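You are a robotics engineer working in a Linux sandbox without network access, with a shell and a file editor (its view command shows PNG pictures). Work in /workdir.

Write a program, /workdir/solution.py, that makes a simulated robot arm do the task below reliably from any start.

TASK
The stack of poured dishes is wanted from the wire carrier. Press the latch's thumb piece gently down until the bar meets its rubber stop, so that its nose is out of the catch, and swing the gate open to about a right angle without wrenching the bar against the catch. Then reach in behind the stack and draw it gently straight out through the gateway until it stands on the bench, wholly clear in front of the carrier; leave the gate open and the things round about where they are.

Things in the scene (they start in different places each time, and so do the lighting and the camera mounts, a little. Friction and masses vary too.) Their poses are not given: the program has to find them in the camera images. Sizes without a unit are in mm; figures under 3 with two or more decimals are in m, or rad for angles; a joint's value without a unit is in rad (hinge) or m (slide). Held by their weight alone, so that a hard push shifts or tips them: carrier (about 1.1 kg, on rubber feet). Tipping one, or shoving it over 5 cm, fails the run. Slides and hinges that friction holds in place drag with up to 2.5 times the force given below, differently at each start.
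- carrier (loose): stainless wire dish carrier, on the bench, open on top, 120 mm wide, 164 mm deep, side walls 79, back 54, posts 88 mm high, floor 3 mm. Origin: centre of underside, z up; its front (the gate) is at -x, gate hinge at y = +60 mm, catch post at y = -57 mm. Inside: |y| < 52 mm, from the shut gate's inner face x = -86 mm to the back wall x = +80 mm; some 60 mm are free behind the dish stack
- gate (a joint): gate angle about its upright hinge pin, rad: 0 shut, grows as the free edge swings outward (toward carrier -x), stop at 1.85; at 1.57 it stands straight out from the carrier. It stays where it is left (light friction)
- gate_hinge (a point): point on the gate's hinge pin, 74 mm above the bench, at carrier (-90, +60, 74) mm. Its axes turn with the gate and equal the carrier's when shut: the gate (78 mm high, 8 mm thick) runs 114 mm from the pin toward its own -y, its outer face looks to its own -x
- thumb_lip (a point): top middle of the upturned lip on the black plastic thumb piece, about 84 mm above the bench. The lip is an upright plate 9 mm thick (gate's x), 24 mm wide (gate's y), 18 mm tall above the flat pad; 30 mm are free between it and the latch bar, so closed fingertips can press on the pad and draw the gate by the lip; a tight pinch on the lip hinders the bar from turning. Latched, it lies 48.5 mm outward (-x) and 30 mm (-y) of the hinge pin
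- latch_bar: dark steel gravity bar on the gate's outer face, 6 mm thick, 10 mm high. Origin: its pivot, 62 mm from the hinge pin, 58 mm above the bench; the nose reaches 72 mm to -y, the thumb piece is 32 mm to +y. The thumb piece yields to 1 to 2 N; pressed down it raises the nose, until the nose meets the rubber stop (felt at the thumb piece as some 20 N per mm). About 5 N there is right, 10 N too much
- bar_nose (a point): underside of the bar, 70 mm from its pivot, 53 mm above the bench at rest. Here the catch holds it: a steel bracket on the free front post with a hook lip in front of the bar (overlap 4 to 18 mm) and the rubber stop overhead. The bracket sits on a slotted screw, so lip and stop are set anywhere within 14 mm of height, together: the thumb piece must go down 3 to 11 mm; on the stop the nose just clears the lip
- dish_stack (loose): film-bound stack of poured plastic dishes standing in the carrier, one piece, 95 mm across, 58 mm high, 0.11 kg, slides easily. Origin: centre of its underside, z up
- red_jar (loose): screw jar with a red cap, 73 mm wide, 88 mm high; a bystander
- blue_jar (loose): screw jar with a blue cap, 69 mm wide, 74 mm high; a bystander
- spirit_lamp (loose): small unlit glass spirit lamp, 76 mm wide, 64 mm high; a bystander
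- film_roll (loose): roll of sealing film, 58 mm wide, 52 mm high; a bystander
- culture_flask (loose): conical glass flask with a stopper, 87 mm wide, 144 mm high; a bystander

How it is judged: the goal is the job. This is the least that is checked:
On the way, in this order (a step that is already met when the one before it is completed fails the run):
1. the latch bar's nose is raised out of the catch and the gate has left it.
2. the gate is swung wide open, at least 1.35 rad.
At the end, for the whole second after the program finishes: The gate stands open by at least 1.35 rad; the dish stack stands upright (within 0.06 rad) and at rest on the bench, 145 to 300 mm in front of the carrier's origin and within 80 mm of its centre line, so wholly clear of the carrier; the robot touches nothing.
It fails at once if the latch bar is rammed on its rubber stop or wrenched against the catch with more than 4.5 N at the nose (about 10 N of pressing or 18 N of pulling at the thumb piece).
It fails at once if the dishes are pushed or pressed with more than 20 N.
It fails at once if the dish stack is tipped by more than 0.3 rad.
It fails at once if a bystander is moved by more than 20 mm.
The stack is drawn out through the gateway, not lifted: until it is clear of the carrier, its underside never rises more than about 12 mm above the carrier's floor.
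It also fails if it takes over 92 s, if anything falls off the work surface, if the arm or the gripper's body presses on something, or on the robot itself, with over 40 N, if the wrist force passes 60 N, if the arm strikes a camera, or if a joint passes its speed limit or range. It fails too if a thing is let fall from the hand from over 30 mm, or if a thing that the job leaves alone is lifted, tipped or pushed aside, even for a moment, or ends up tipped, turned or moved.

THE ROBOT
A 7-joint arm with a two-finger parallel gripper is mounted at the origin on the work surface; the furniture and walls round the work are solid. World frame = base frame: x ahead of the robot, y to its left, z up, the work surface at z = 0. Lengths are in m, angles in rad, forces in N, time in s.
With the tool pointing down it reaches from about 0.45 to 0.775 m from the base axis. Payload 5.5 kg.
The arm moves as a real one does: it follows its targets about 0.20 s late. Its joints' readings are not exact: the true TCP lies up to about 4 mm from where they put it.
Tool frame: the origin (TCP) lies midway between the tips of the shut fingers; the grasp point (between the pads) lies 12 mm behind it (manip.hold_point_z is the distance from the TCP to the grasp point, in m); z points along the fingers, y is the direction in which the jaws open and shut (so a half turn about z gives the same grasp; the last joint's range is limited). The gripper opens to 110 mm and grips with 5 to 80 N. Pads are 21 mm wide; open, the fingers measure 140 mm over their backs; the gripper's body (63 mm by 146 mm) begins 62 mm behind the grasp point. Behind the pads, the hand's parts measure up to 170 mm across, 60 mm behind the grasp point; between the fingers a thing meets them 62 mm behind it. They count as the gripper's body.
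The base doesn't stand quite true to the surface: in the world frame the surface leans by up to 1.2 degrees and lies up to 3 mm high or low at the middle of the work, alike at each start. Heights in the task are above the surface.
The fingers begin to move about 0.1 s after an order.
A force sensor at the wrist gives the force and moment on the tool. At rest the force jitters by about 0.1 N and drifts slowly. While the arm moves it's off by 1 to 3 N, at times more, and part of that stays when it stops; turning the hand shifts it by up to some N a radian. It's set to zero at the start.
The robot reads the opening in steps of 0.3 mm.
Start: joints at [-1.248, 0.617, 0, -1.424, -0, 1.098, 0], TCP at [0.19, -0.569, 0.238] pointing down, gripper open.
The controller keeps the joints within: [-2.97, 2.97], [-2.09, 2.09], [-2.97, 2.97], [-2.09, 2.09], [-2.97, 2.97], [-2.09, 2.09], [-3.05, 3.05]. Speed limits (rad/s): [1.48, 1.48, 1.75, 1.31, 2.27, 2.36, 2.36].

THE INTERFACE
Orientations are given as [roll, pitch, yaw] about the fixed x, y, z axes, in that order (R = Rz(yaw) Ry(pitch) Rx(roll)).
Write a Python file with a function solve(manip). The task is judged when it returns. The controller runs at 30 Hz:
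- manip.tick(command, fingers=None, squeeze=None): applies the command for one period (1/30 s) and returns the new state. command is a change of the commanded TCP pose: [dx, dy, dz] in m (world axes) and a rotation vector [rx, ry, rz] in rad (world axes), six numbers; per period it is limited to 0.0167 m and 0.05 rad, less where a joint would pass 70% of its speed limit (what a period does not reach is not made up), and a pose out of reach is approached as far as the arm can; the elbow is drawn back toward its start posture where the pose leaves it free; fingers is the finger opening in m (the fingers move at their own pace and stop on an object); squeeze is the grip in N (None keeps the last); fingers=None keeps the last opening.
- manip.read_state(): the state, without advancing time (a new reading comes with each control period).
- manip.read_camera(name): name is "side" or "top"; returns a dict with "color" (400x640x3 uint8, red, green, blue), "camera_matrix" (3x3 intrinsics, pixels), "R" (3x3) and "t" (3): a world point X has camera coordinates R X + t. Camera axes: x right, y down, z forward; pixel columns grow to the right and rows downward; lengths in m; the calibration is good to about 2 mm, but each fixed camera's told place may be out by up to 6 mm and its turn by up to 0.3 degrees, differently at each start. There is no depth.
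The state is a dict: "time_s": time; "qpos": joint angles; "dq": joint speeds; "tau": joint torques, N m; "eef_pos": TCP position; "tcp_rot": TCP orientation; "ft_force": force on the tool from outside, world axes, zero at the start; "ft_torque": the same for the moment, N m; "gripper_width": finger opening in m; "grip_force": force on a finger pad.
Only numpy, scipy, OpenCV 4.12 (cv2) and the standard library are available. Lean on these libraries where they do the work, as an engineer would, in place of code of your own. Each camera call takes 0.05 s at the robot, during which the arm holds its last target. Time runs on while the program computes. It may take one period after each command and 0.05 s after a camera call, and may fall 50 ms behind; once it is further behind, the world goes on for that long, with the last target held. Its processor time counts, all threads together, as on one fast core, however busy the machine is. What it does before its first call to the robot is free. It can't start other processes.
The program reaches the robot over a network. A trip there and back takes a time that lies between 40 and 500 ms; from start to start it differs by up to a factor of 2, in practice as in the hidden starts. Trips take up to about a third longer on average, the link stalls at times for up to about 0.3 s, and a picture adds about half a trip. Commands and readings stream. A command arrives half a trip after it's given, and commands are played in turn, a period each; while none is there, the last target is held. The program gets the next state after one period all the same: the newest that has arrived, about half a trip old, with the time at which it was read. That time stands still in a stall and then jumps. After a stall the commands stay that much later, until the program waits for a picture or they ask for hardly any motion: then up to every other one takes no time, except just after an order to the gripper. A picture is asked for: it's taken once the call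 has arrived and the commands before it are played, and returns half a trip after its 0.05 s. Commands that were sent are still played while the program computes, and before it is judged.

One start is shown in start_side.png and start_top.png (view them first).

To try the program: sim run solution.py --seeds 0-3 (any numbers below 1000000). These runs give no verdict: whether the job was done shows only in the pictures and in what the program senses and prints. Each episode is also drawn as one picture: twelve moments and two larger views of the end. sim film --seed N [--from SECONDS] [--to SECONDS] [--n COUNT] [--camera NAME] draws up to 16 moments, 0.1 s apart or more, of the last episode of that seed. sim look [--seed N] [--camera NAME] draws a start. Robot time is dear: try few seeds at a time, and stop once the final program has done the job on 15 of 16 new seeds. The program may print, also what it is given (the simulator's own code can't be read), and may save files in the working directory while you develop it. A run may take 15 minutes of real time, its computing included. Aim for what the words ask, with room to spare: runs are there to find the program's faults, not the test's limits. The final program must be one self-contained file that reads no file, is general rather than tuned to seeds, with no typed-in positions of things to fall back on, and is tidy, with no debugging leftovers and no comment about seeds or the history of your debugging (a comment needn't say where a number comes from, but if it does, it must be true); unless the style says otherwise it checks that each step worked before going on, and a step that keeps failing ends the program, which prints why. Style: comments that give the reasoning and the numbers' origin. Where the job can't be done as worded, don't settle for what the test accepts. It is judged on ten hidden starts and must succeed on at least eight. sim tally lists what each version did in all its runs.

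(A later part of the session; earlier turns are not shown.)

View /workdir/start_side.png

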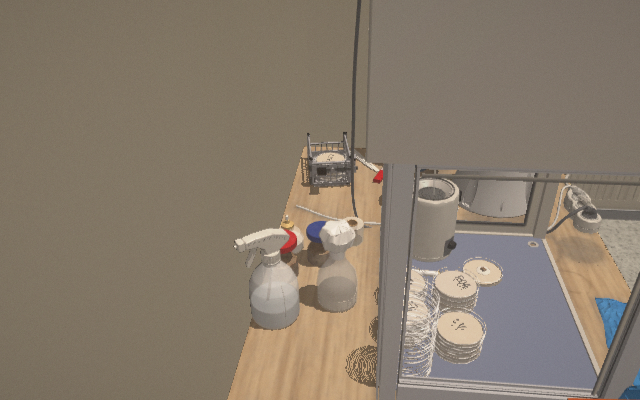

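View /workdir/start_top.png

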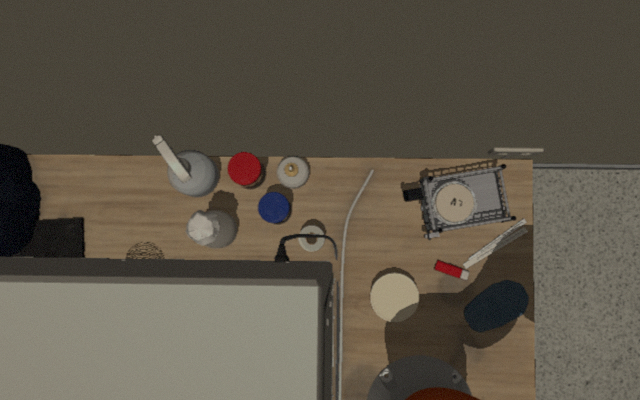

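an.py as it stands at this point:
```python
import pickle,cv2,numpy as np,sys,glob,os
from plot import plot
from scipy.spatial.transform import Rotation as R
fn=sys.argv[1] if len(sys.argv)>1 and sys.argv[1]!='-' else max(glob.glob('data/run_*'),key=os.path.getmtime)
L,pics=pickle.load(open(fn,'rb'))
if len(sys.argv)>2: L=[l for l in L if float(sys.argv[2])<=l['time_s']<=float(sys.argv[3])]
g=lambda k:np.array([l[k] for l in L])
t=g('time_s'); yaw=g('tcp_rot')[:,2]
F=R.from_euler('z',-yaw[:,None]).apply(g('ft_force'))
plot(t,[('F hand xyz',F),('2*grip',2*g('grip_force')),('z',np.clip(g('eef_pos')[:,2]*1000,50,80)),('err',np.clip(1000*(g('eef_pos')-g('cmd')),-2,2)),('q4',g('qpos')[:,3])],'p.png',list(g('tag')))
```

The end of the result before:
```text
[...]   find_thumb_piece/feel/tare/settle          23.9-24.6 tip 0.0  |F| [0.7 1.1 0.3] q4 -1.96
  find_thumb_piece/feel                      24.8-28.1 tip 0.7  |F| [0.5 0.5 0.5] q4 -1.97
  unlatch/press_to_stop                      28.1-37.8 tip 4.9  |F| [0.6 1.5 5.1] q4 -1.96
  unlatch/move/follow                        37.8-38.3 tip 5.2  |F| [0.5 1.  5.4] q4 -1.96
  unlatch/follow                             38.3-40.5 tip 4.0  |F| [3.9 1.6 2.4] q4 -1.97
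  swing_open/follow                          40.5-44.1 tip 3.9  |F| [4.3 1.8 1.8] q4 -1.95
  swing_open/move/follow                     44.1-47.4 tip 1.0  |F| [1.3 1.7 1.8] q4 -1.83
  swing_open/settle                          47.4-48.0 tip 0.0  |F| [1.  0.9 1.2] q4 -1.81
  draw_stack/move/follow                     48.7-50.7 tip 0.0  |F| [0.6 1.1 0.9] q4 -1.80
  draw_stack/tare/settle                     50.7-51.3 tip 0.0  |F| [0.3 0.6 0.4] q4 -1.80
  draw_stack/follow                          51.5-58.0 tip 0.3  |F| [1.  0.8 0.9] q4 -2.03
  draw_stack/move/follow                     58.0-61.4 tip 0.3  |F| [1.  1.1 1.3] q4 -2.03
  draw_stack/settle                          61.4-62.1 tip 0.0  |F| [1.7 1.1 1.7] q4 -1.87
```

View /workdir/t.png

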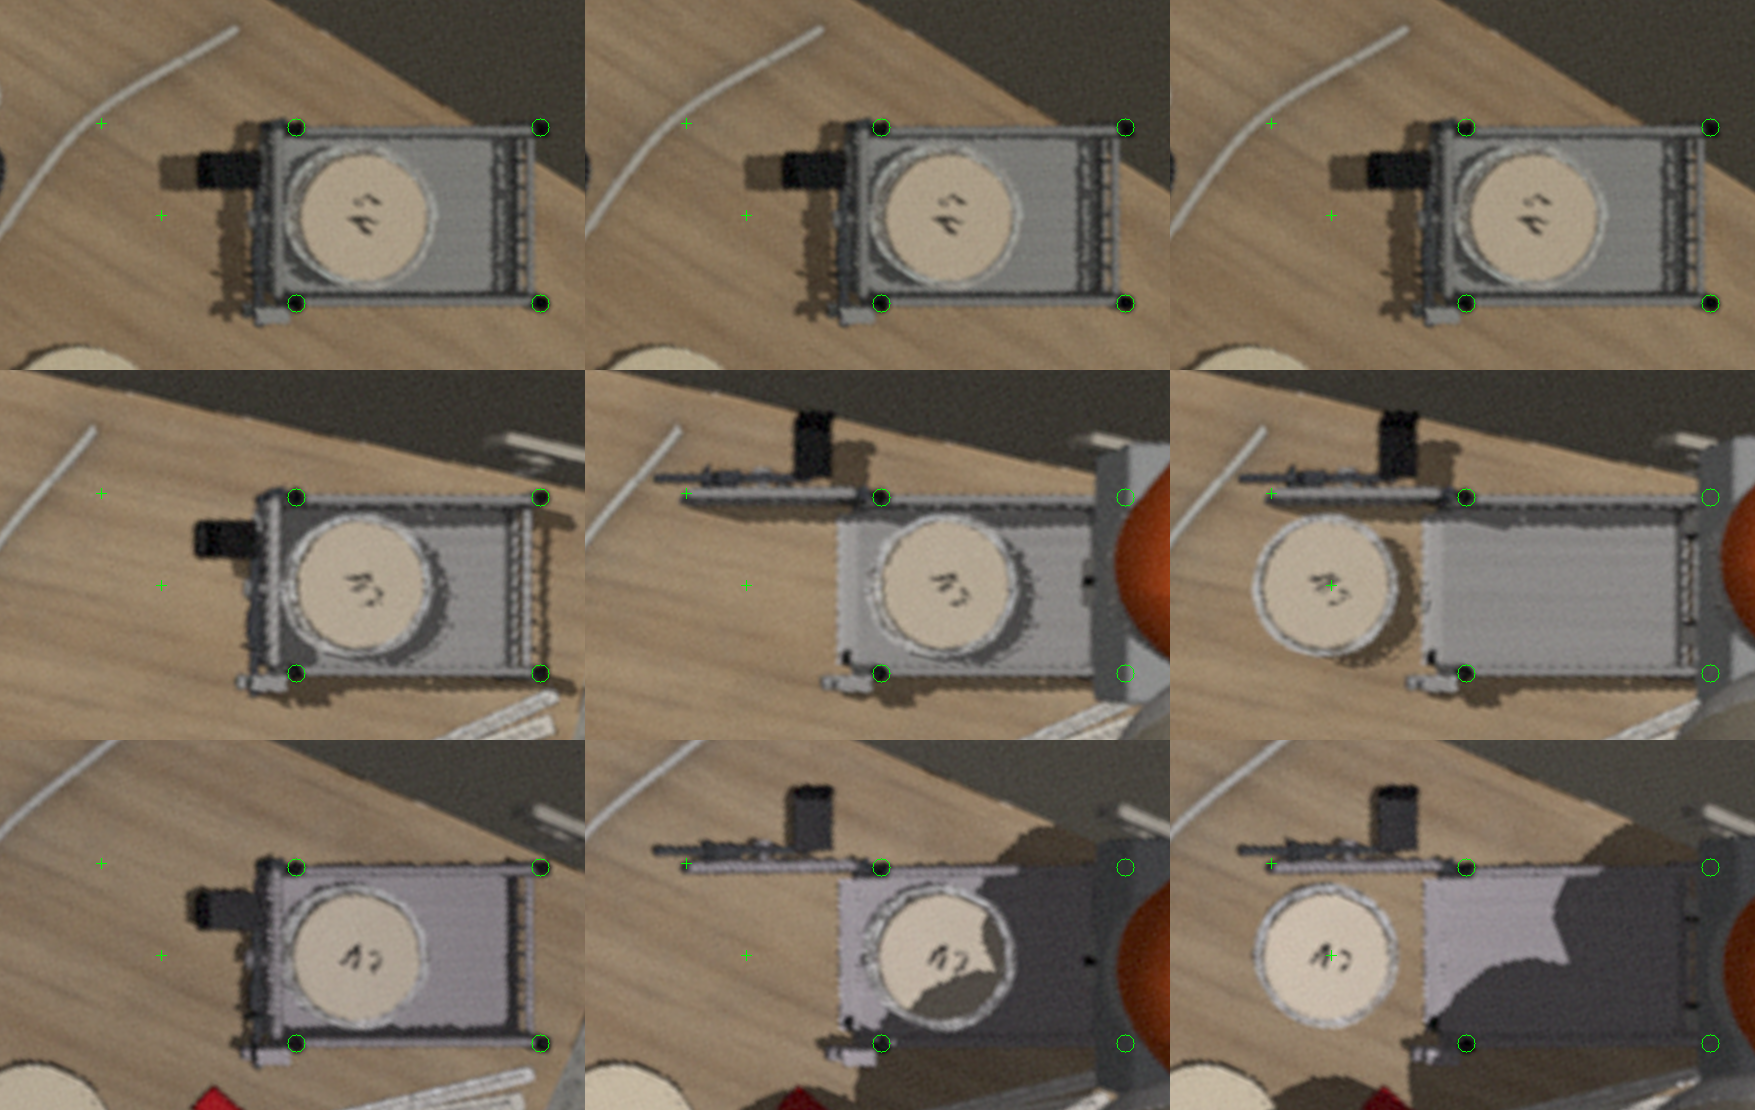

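View /workdir/pics/film_16_1.png

```bash
cd /workdir; cat > kin.py <<'E'
import numpy as np
from scipy.spatial.transform import Rotation as R
def fk(q):
    ax='zyzyzyz'; sg=[1,1,1,-1,1,1,1]; d=[0,.36,0,.42,0,.4,0]
    p=np.zeros(3); Rm=np.eye(3); P=[];Rs=[]
    for i in range(7):
        p=p+Rm@[0,0,d[i]]; Rm=Rm@R.from_euler(ax[i],sg[i]*q[i]).as_matrix(); P.append(p);Rs.append(Rm)
    return P[3],P[5],p+Rm@[0,0,.284],Rs
E
python3 - <<'E'
import pickle,numpy as np
from kin import fk
np.set_printoptions(precision=3,suppress=True,linewidth=200)
L,p=pickle.load(open('data/run_197323.pkl','rb'))
for l in L[:240:20]+L[240::90]+L[-24::3]:
    e,w,t,_=fk(l['qpos']); print('%.1f'%l['time_s'],l['qpos'],'elbow',e,'tcp',l['eef_pos'],(t-l['eef_pos']).round(4),l['tau'][:3])
for f in ('176147',):
  L,p=pickle.load(open('data/run_%s.pkl'%f,'rb'))
  E=np.array([fk(l['qpos'])[0] for l in L]); i=E[:,1].argmax(); print(L[i]['time_s'],E[i],L[i]['qpos'])
E
python3 an.py data/run_207828.pkl 35 44
```

View /workdir/p.png

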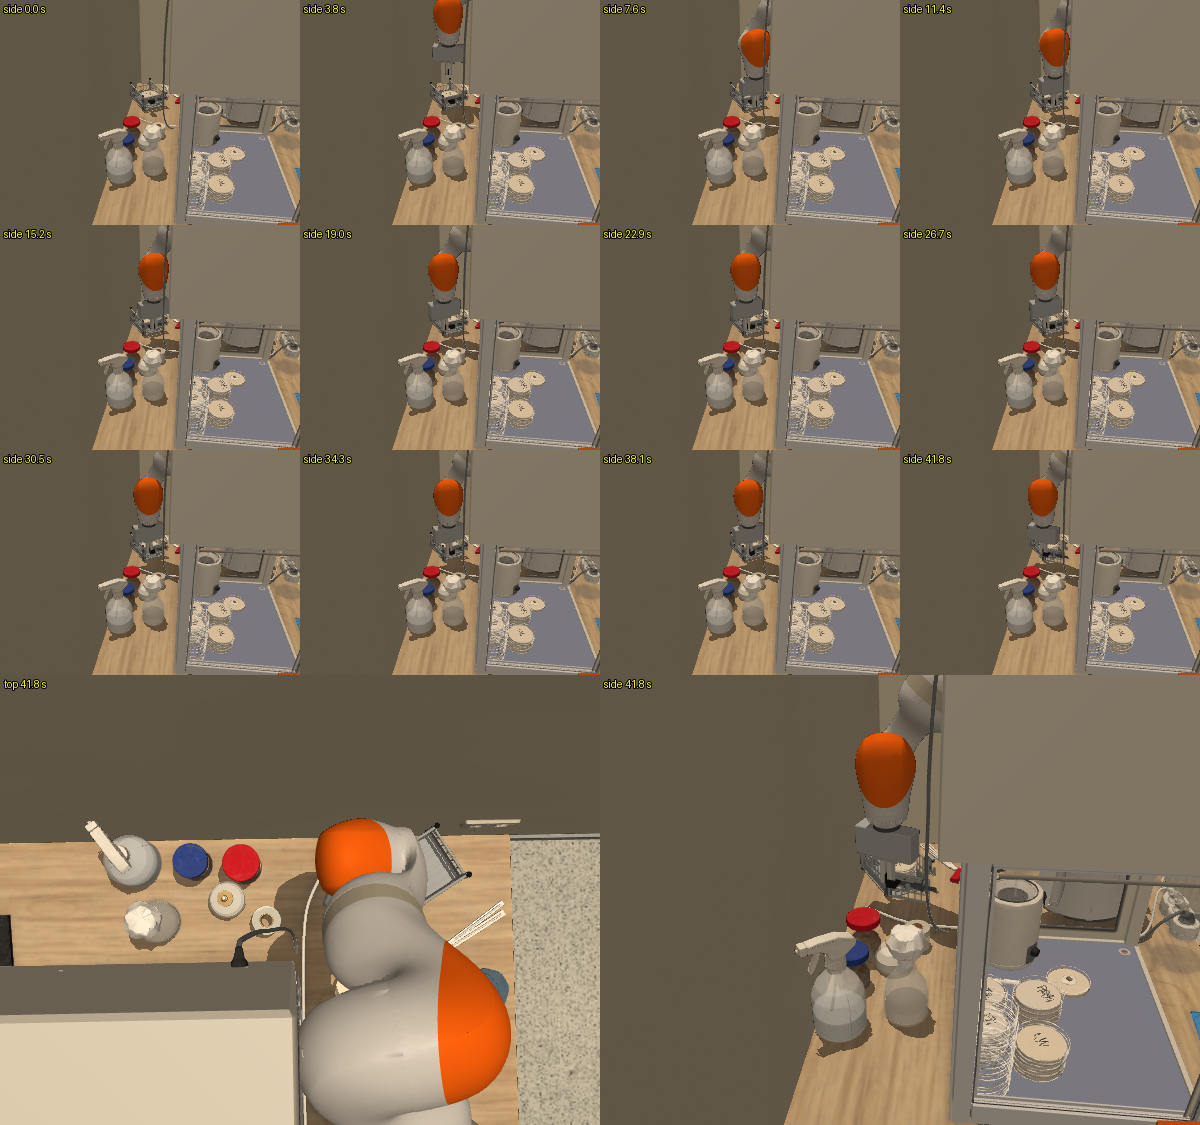

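```text
0.4 [-1.248  0.617  0.    -1.424 -0.     1.098  0.   ] elbow [ 0.077 -0.231  0.702] tcp [ 0.19  -0.569  0.238] [ 0.    -0.    -0.001] [ -0.378 -60.363  -0.629]
1.0 [-1.237  0.614  0.01  -1.43  -0.006  1.098 -0.017] elbow [ 0.079 -0.229  0.703] tcp [ 0.199 -0.564  0.237] [-0.    -0.    -0.001] [  2.302 -60.913   0.884]
1.7 [-1.126  0.577  0.103 -1.496 -0.064  1.073 -0.188] elbow [ 0.099 -0.207  0.712] tcp [ 0.286 -0.504  0.237] [ 0.     0.    -0.001] [  1.33  -58.388   1.695]
2.4 [-0.928  0.517  0.254 -1.608 -0.145  1.035 -0.5  ] elbow [ 0.125 -0.166  0.725] tcp [ 0.402 -0.369  0.237] [ 0.     0.    -0.001] [  0.318 -53.91    3.076]
3.0 [-0.69   0.462  0.41  -1.737 -0.215  0.987 -0.882] elbow [ 0.144 -0.119  0.736] tcp [ 0.472 -0.185  0.232] [ 0.     0.    -0.001] [ -0.017 -46.627   3.861]
3.7 [-0.436  0.478  0.51  -1.884 -0.302  0.857 -1.218] elbow [ 0.175 -0.082  0.733] tcp [ 0.47  -0.014  0.187] [-0.    -0.    -0.001] [ -2.95  -45.333   6.115]
4.4 [-0.251  0.491  0.567 -1.974 -0.369  0.778 -1.445] elbow [ 0.192 -0.049  0.73 ] tcp [0.434 0.092 0.162] [-0.    -0.    -0.001] [ -2.895 -43.776   5.914]
5.0 [-0.179  0.491  0.554 -1.998 -0.371  0.752 -1.52 ] elbow [ 0.195 -0.035  0.73 ] tcp [0.421 0.119 0.155] [ 0.     0.    -0.001] [ -0.666 -39.775   6.132]
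5.7 [-0.066  0.589  0.417 -2.016 -0.4    0.615 -1.499] elbow [ 0.233 -0.015  0.709] tcp [0.421 0.119 0.099] [-0.     0.    -0.001] [  0.336 -48.468   5.157]
6.4 [-0.001  0.636  0.336 -2.018 -0.385  0.548 -1.512] elbow [ 0.249 -0.     0.698] tcp [0.421 0.119 0.073] [-0.    -0.    -0.001] [ -0.58  -49.087   4.818]
7.0 [ 0.005  0.635  0.328 -2.018 -0.377  0.547 -1.52 ] elbow [0.249 0.001 0.698] tcp [0.421 0.118 0.073] [-0.    -0.    -0.001] [  0.056 -49.041   4.277]
7.7 [ 0.031  0.63   0.292 -2.016 -0.336  0.541 -1.559] elbow [0.247 0.008 0.699] tcp [0.422 0.117 0.073] [-0.    -0.    -0.001] [  0.789 -49.253   3.418]
8.4 [ 0.058  0.625  0.253 -2.015 -0.292  0.535 -1.601] elbow [0.245 0.014 0.701] tcp [0.423 0.115 0.073] [-0.    -0.    -0.001] [ -0.277 -49.134   3.388]
11.4 [ 0.116  0.619  0.163 -2.009 -0.188  0.528 -1.707] elbow [0.242 0.028 0.702] tcp [0.427 0.109 0.073] [-0.    -0.    -0.001] [ -0.04  -49.443   1.918]
14.4 [ 0.147  0.618  0.104 -2.002 -0.12   0.527 -1.782] elbow [0.241 0.036 0.702] tcp [0.431 0.102 0.073] [-0.    -0.    -0.001] [ -0.023 -49.673   1.04 ]
17.4 [ 0.2    0.672  0.066 -1.881 -0.074  0.591 -1.806] elbow [0.256 0.052 0.689] tcp [0.468 0.12  0.073] [-0.     0.    -0.001] [ -2.455 -53.811   0.25 ]
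20.4 [ 0.193  0.671  0.034 -1.881 -0.038  0.59  -1.866] elbow [0.256 0.05  0.689] tcp [0.472 0.106 0.073] [ 0.     0.    -0.001] [ -0.057 -53.89    0.066]
23.4 [ 0.201  0.661  0.017 -1.903 -0.019  0.578 -1.887] elbow [0.253 0.052 0.692] tcp [0.465 0.102 0.073] [ 0.    -0.    -0.001] [ -0.042 -53.102  -0.234]
26.4 [ 0.204  0.658  0.009 -1.909 -0.01   0.575 -1.894] elbow [0.252 0.052 0.692] tcp [0.464 0.1   0.073] [-0.     0.    -0.001] [ -1.703 -52.339  -1.139]
29.4 [ 0.169  0.652 -0.005 -1.939  0.006  0.55  -1.879] elbow [0.251 0.043 0.694] tcp [0.458 0.076 0.069] [ 0.    -0.    -0.001] [ -0.065 -52.001  -0.588]
32.4 [ 0.168  0.667 -0.003 -1.939  0.004  0.536 -1.877] elbow [0.256 0.043 0.69 ] tcp [0.458 0.076 0.063] [ 0.     0.    -0.001] [ -0.269 -51.598  -0.805]
35.4 [ 0.167  0.673 -0.002 -1.938  0.003  0.529 -1.876] elbow [0.258 0.044 0.688] tcp [0.458 0.076 0.06 ] [ 0.     0.    -0.001] [ -0.269 -51.752  -0.792]
38.4 [ 0.175  0.675 -0.007 -1.938  0.009  0.527 -1.853] elbow [0.259 0.046 0.688] tcp [0.458 0.078 0.059] [ 0.    -0.    -0.001] [  1.656 -51.072   0.943]
41.4 [ 0.288  0.692 -0.122 -1.886  0.143  0.572 -1.371] elbow [0.257 0.076 0.683] tcp [0.473 0.092 0.063] [-0.    -0.    -0.001] [ -0.046 -53.942  -2.297]
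40.9 [ 0.25   0.688 -0.079 -1.906  0.096  0.55  -1.537] elbow [0.259 0.066 0.684] tcp [0.467 0.088 0.06 ] [ 0.    -0.    -0.001] [  1.419 -53.207  -0.865]
41.0 [ 0.257  0.689 -0.087 -1.903  0.105  0.554 -1.506] elbow [0.258 0.068 0.684] tcp [0.468 0.089 0.06 ] [ 0.    -0.    -0.001] [  1.274 -53.441  -1.454]
41.1 [ 0.265  0.69  -0.096 -1.899  0.115  0.558 -1.472] elbow [0.258 0.07  0.684] tcp [0.469 0.09  0.061] [-0.    -0.    -0.001] [  0.743 -53.677  -1.86 ]
41.2 [ 0.273  0.691 -0.105 -1.894  0.125  0.563 -1.436] elbow [0.258 0.072 0.684] tcp [0.47  0.091 0.062] [-0.    -0.    -0.001] [  0.504 -53.806  -2.164]
41.3 [ 0.282  0.691 -0.115 -1.89   0.136  0.568 -1.398] elbow [0.257 0.075 0.684] tcp [0.472 0.091 0.063] [-0.    -0.    -0.001] [  0.236 -53.899  -2.292]
41.4 [ 0.291  0.692 -0.125 -1.885  0.147  0.574 -1.358] elbow [0.257 0.077 0.683] tcp [0.473 0.092 0.064] [-0.    -0.    -0.001] [  0.253 -53.927  -2.543]
41.5 [ 0.3    0.693 -0.135 -1.879  0.158  0.58  -1.315] elbow [0.256 0.079 0.683] tcp [0.475 0.093 0.065] [-0.    -0.    -0.001] [  0.021 -53.99   -2.646]
41.6 [ 0.308  0.695 -0.146 -1.874  0.169  0.585 -1.271] elbow [0.256 0.081 0.683] tcp [0.477 0.093 0.066] [-0.    -0.    -0.001] [ -0.005 -54.014  -2.885]
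60.6167 [0.287 0.085 0.655] [ 0.288  0.792 -0.2   -1.662  0.218  0.71  -0.495]
```

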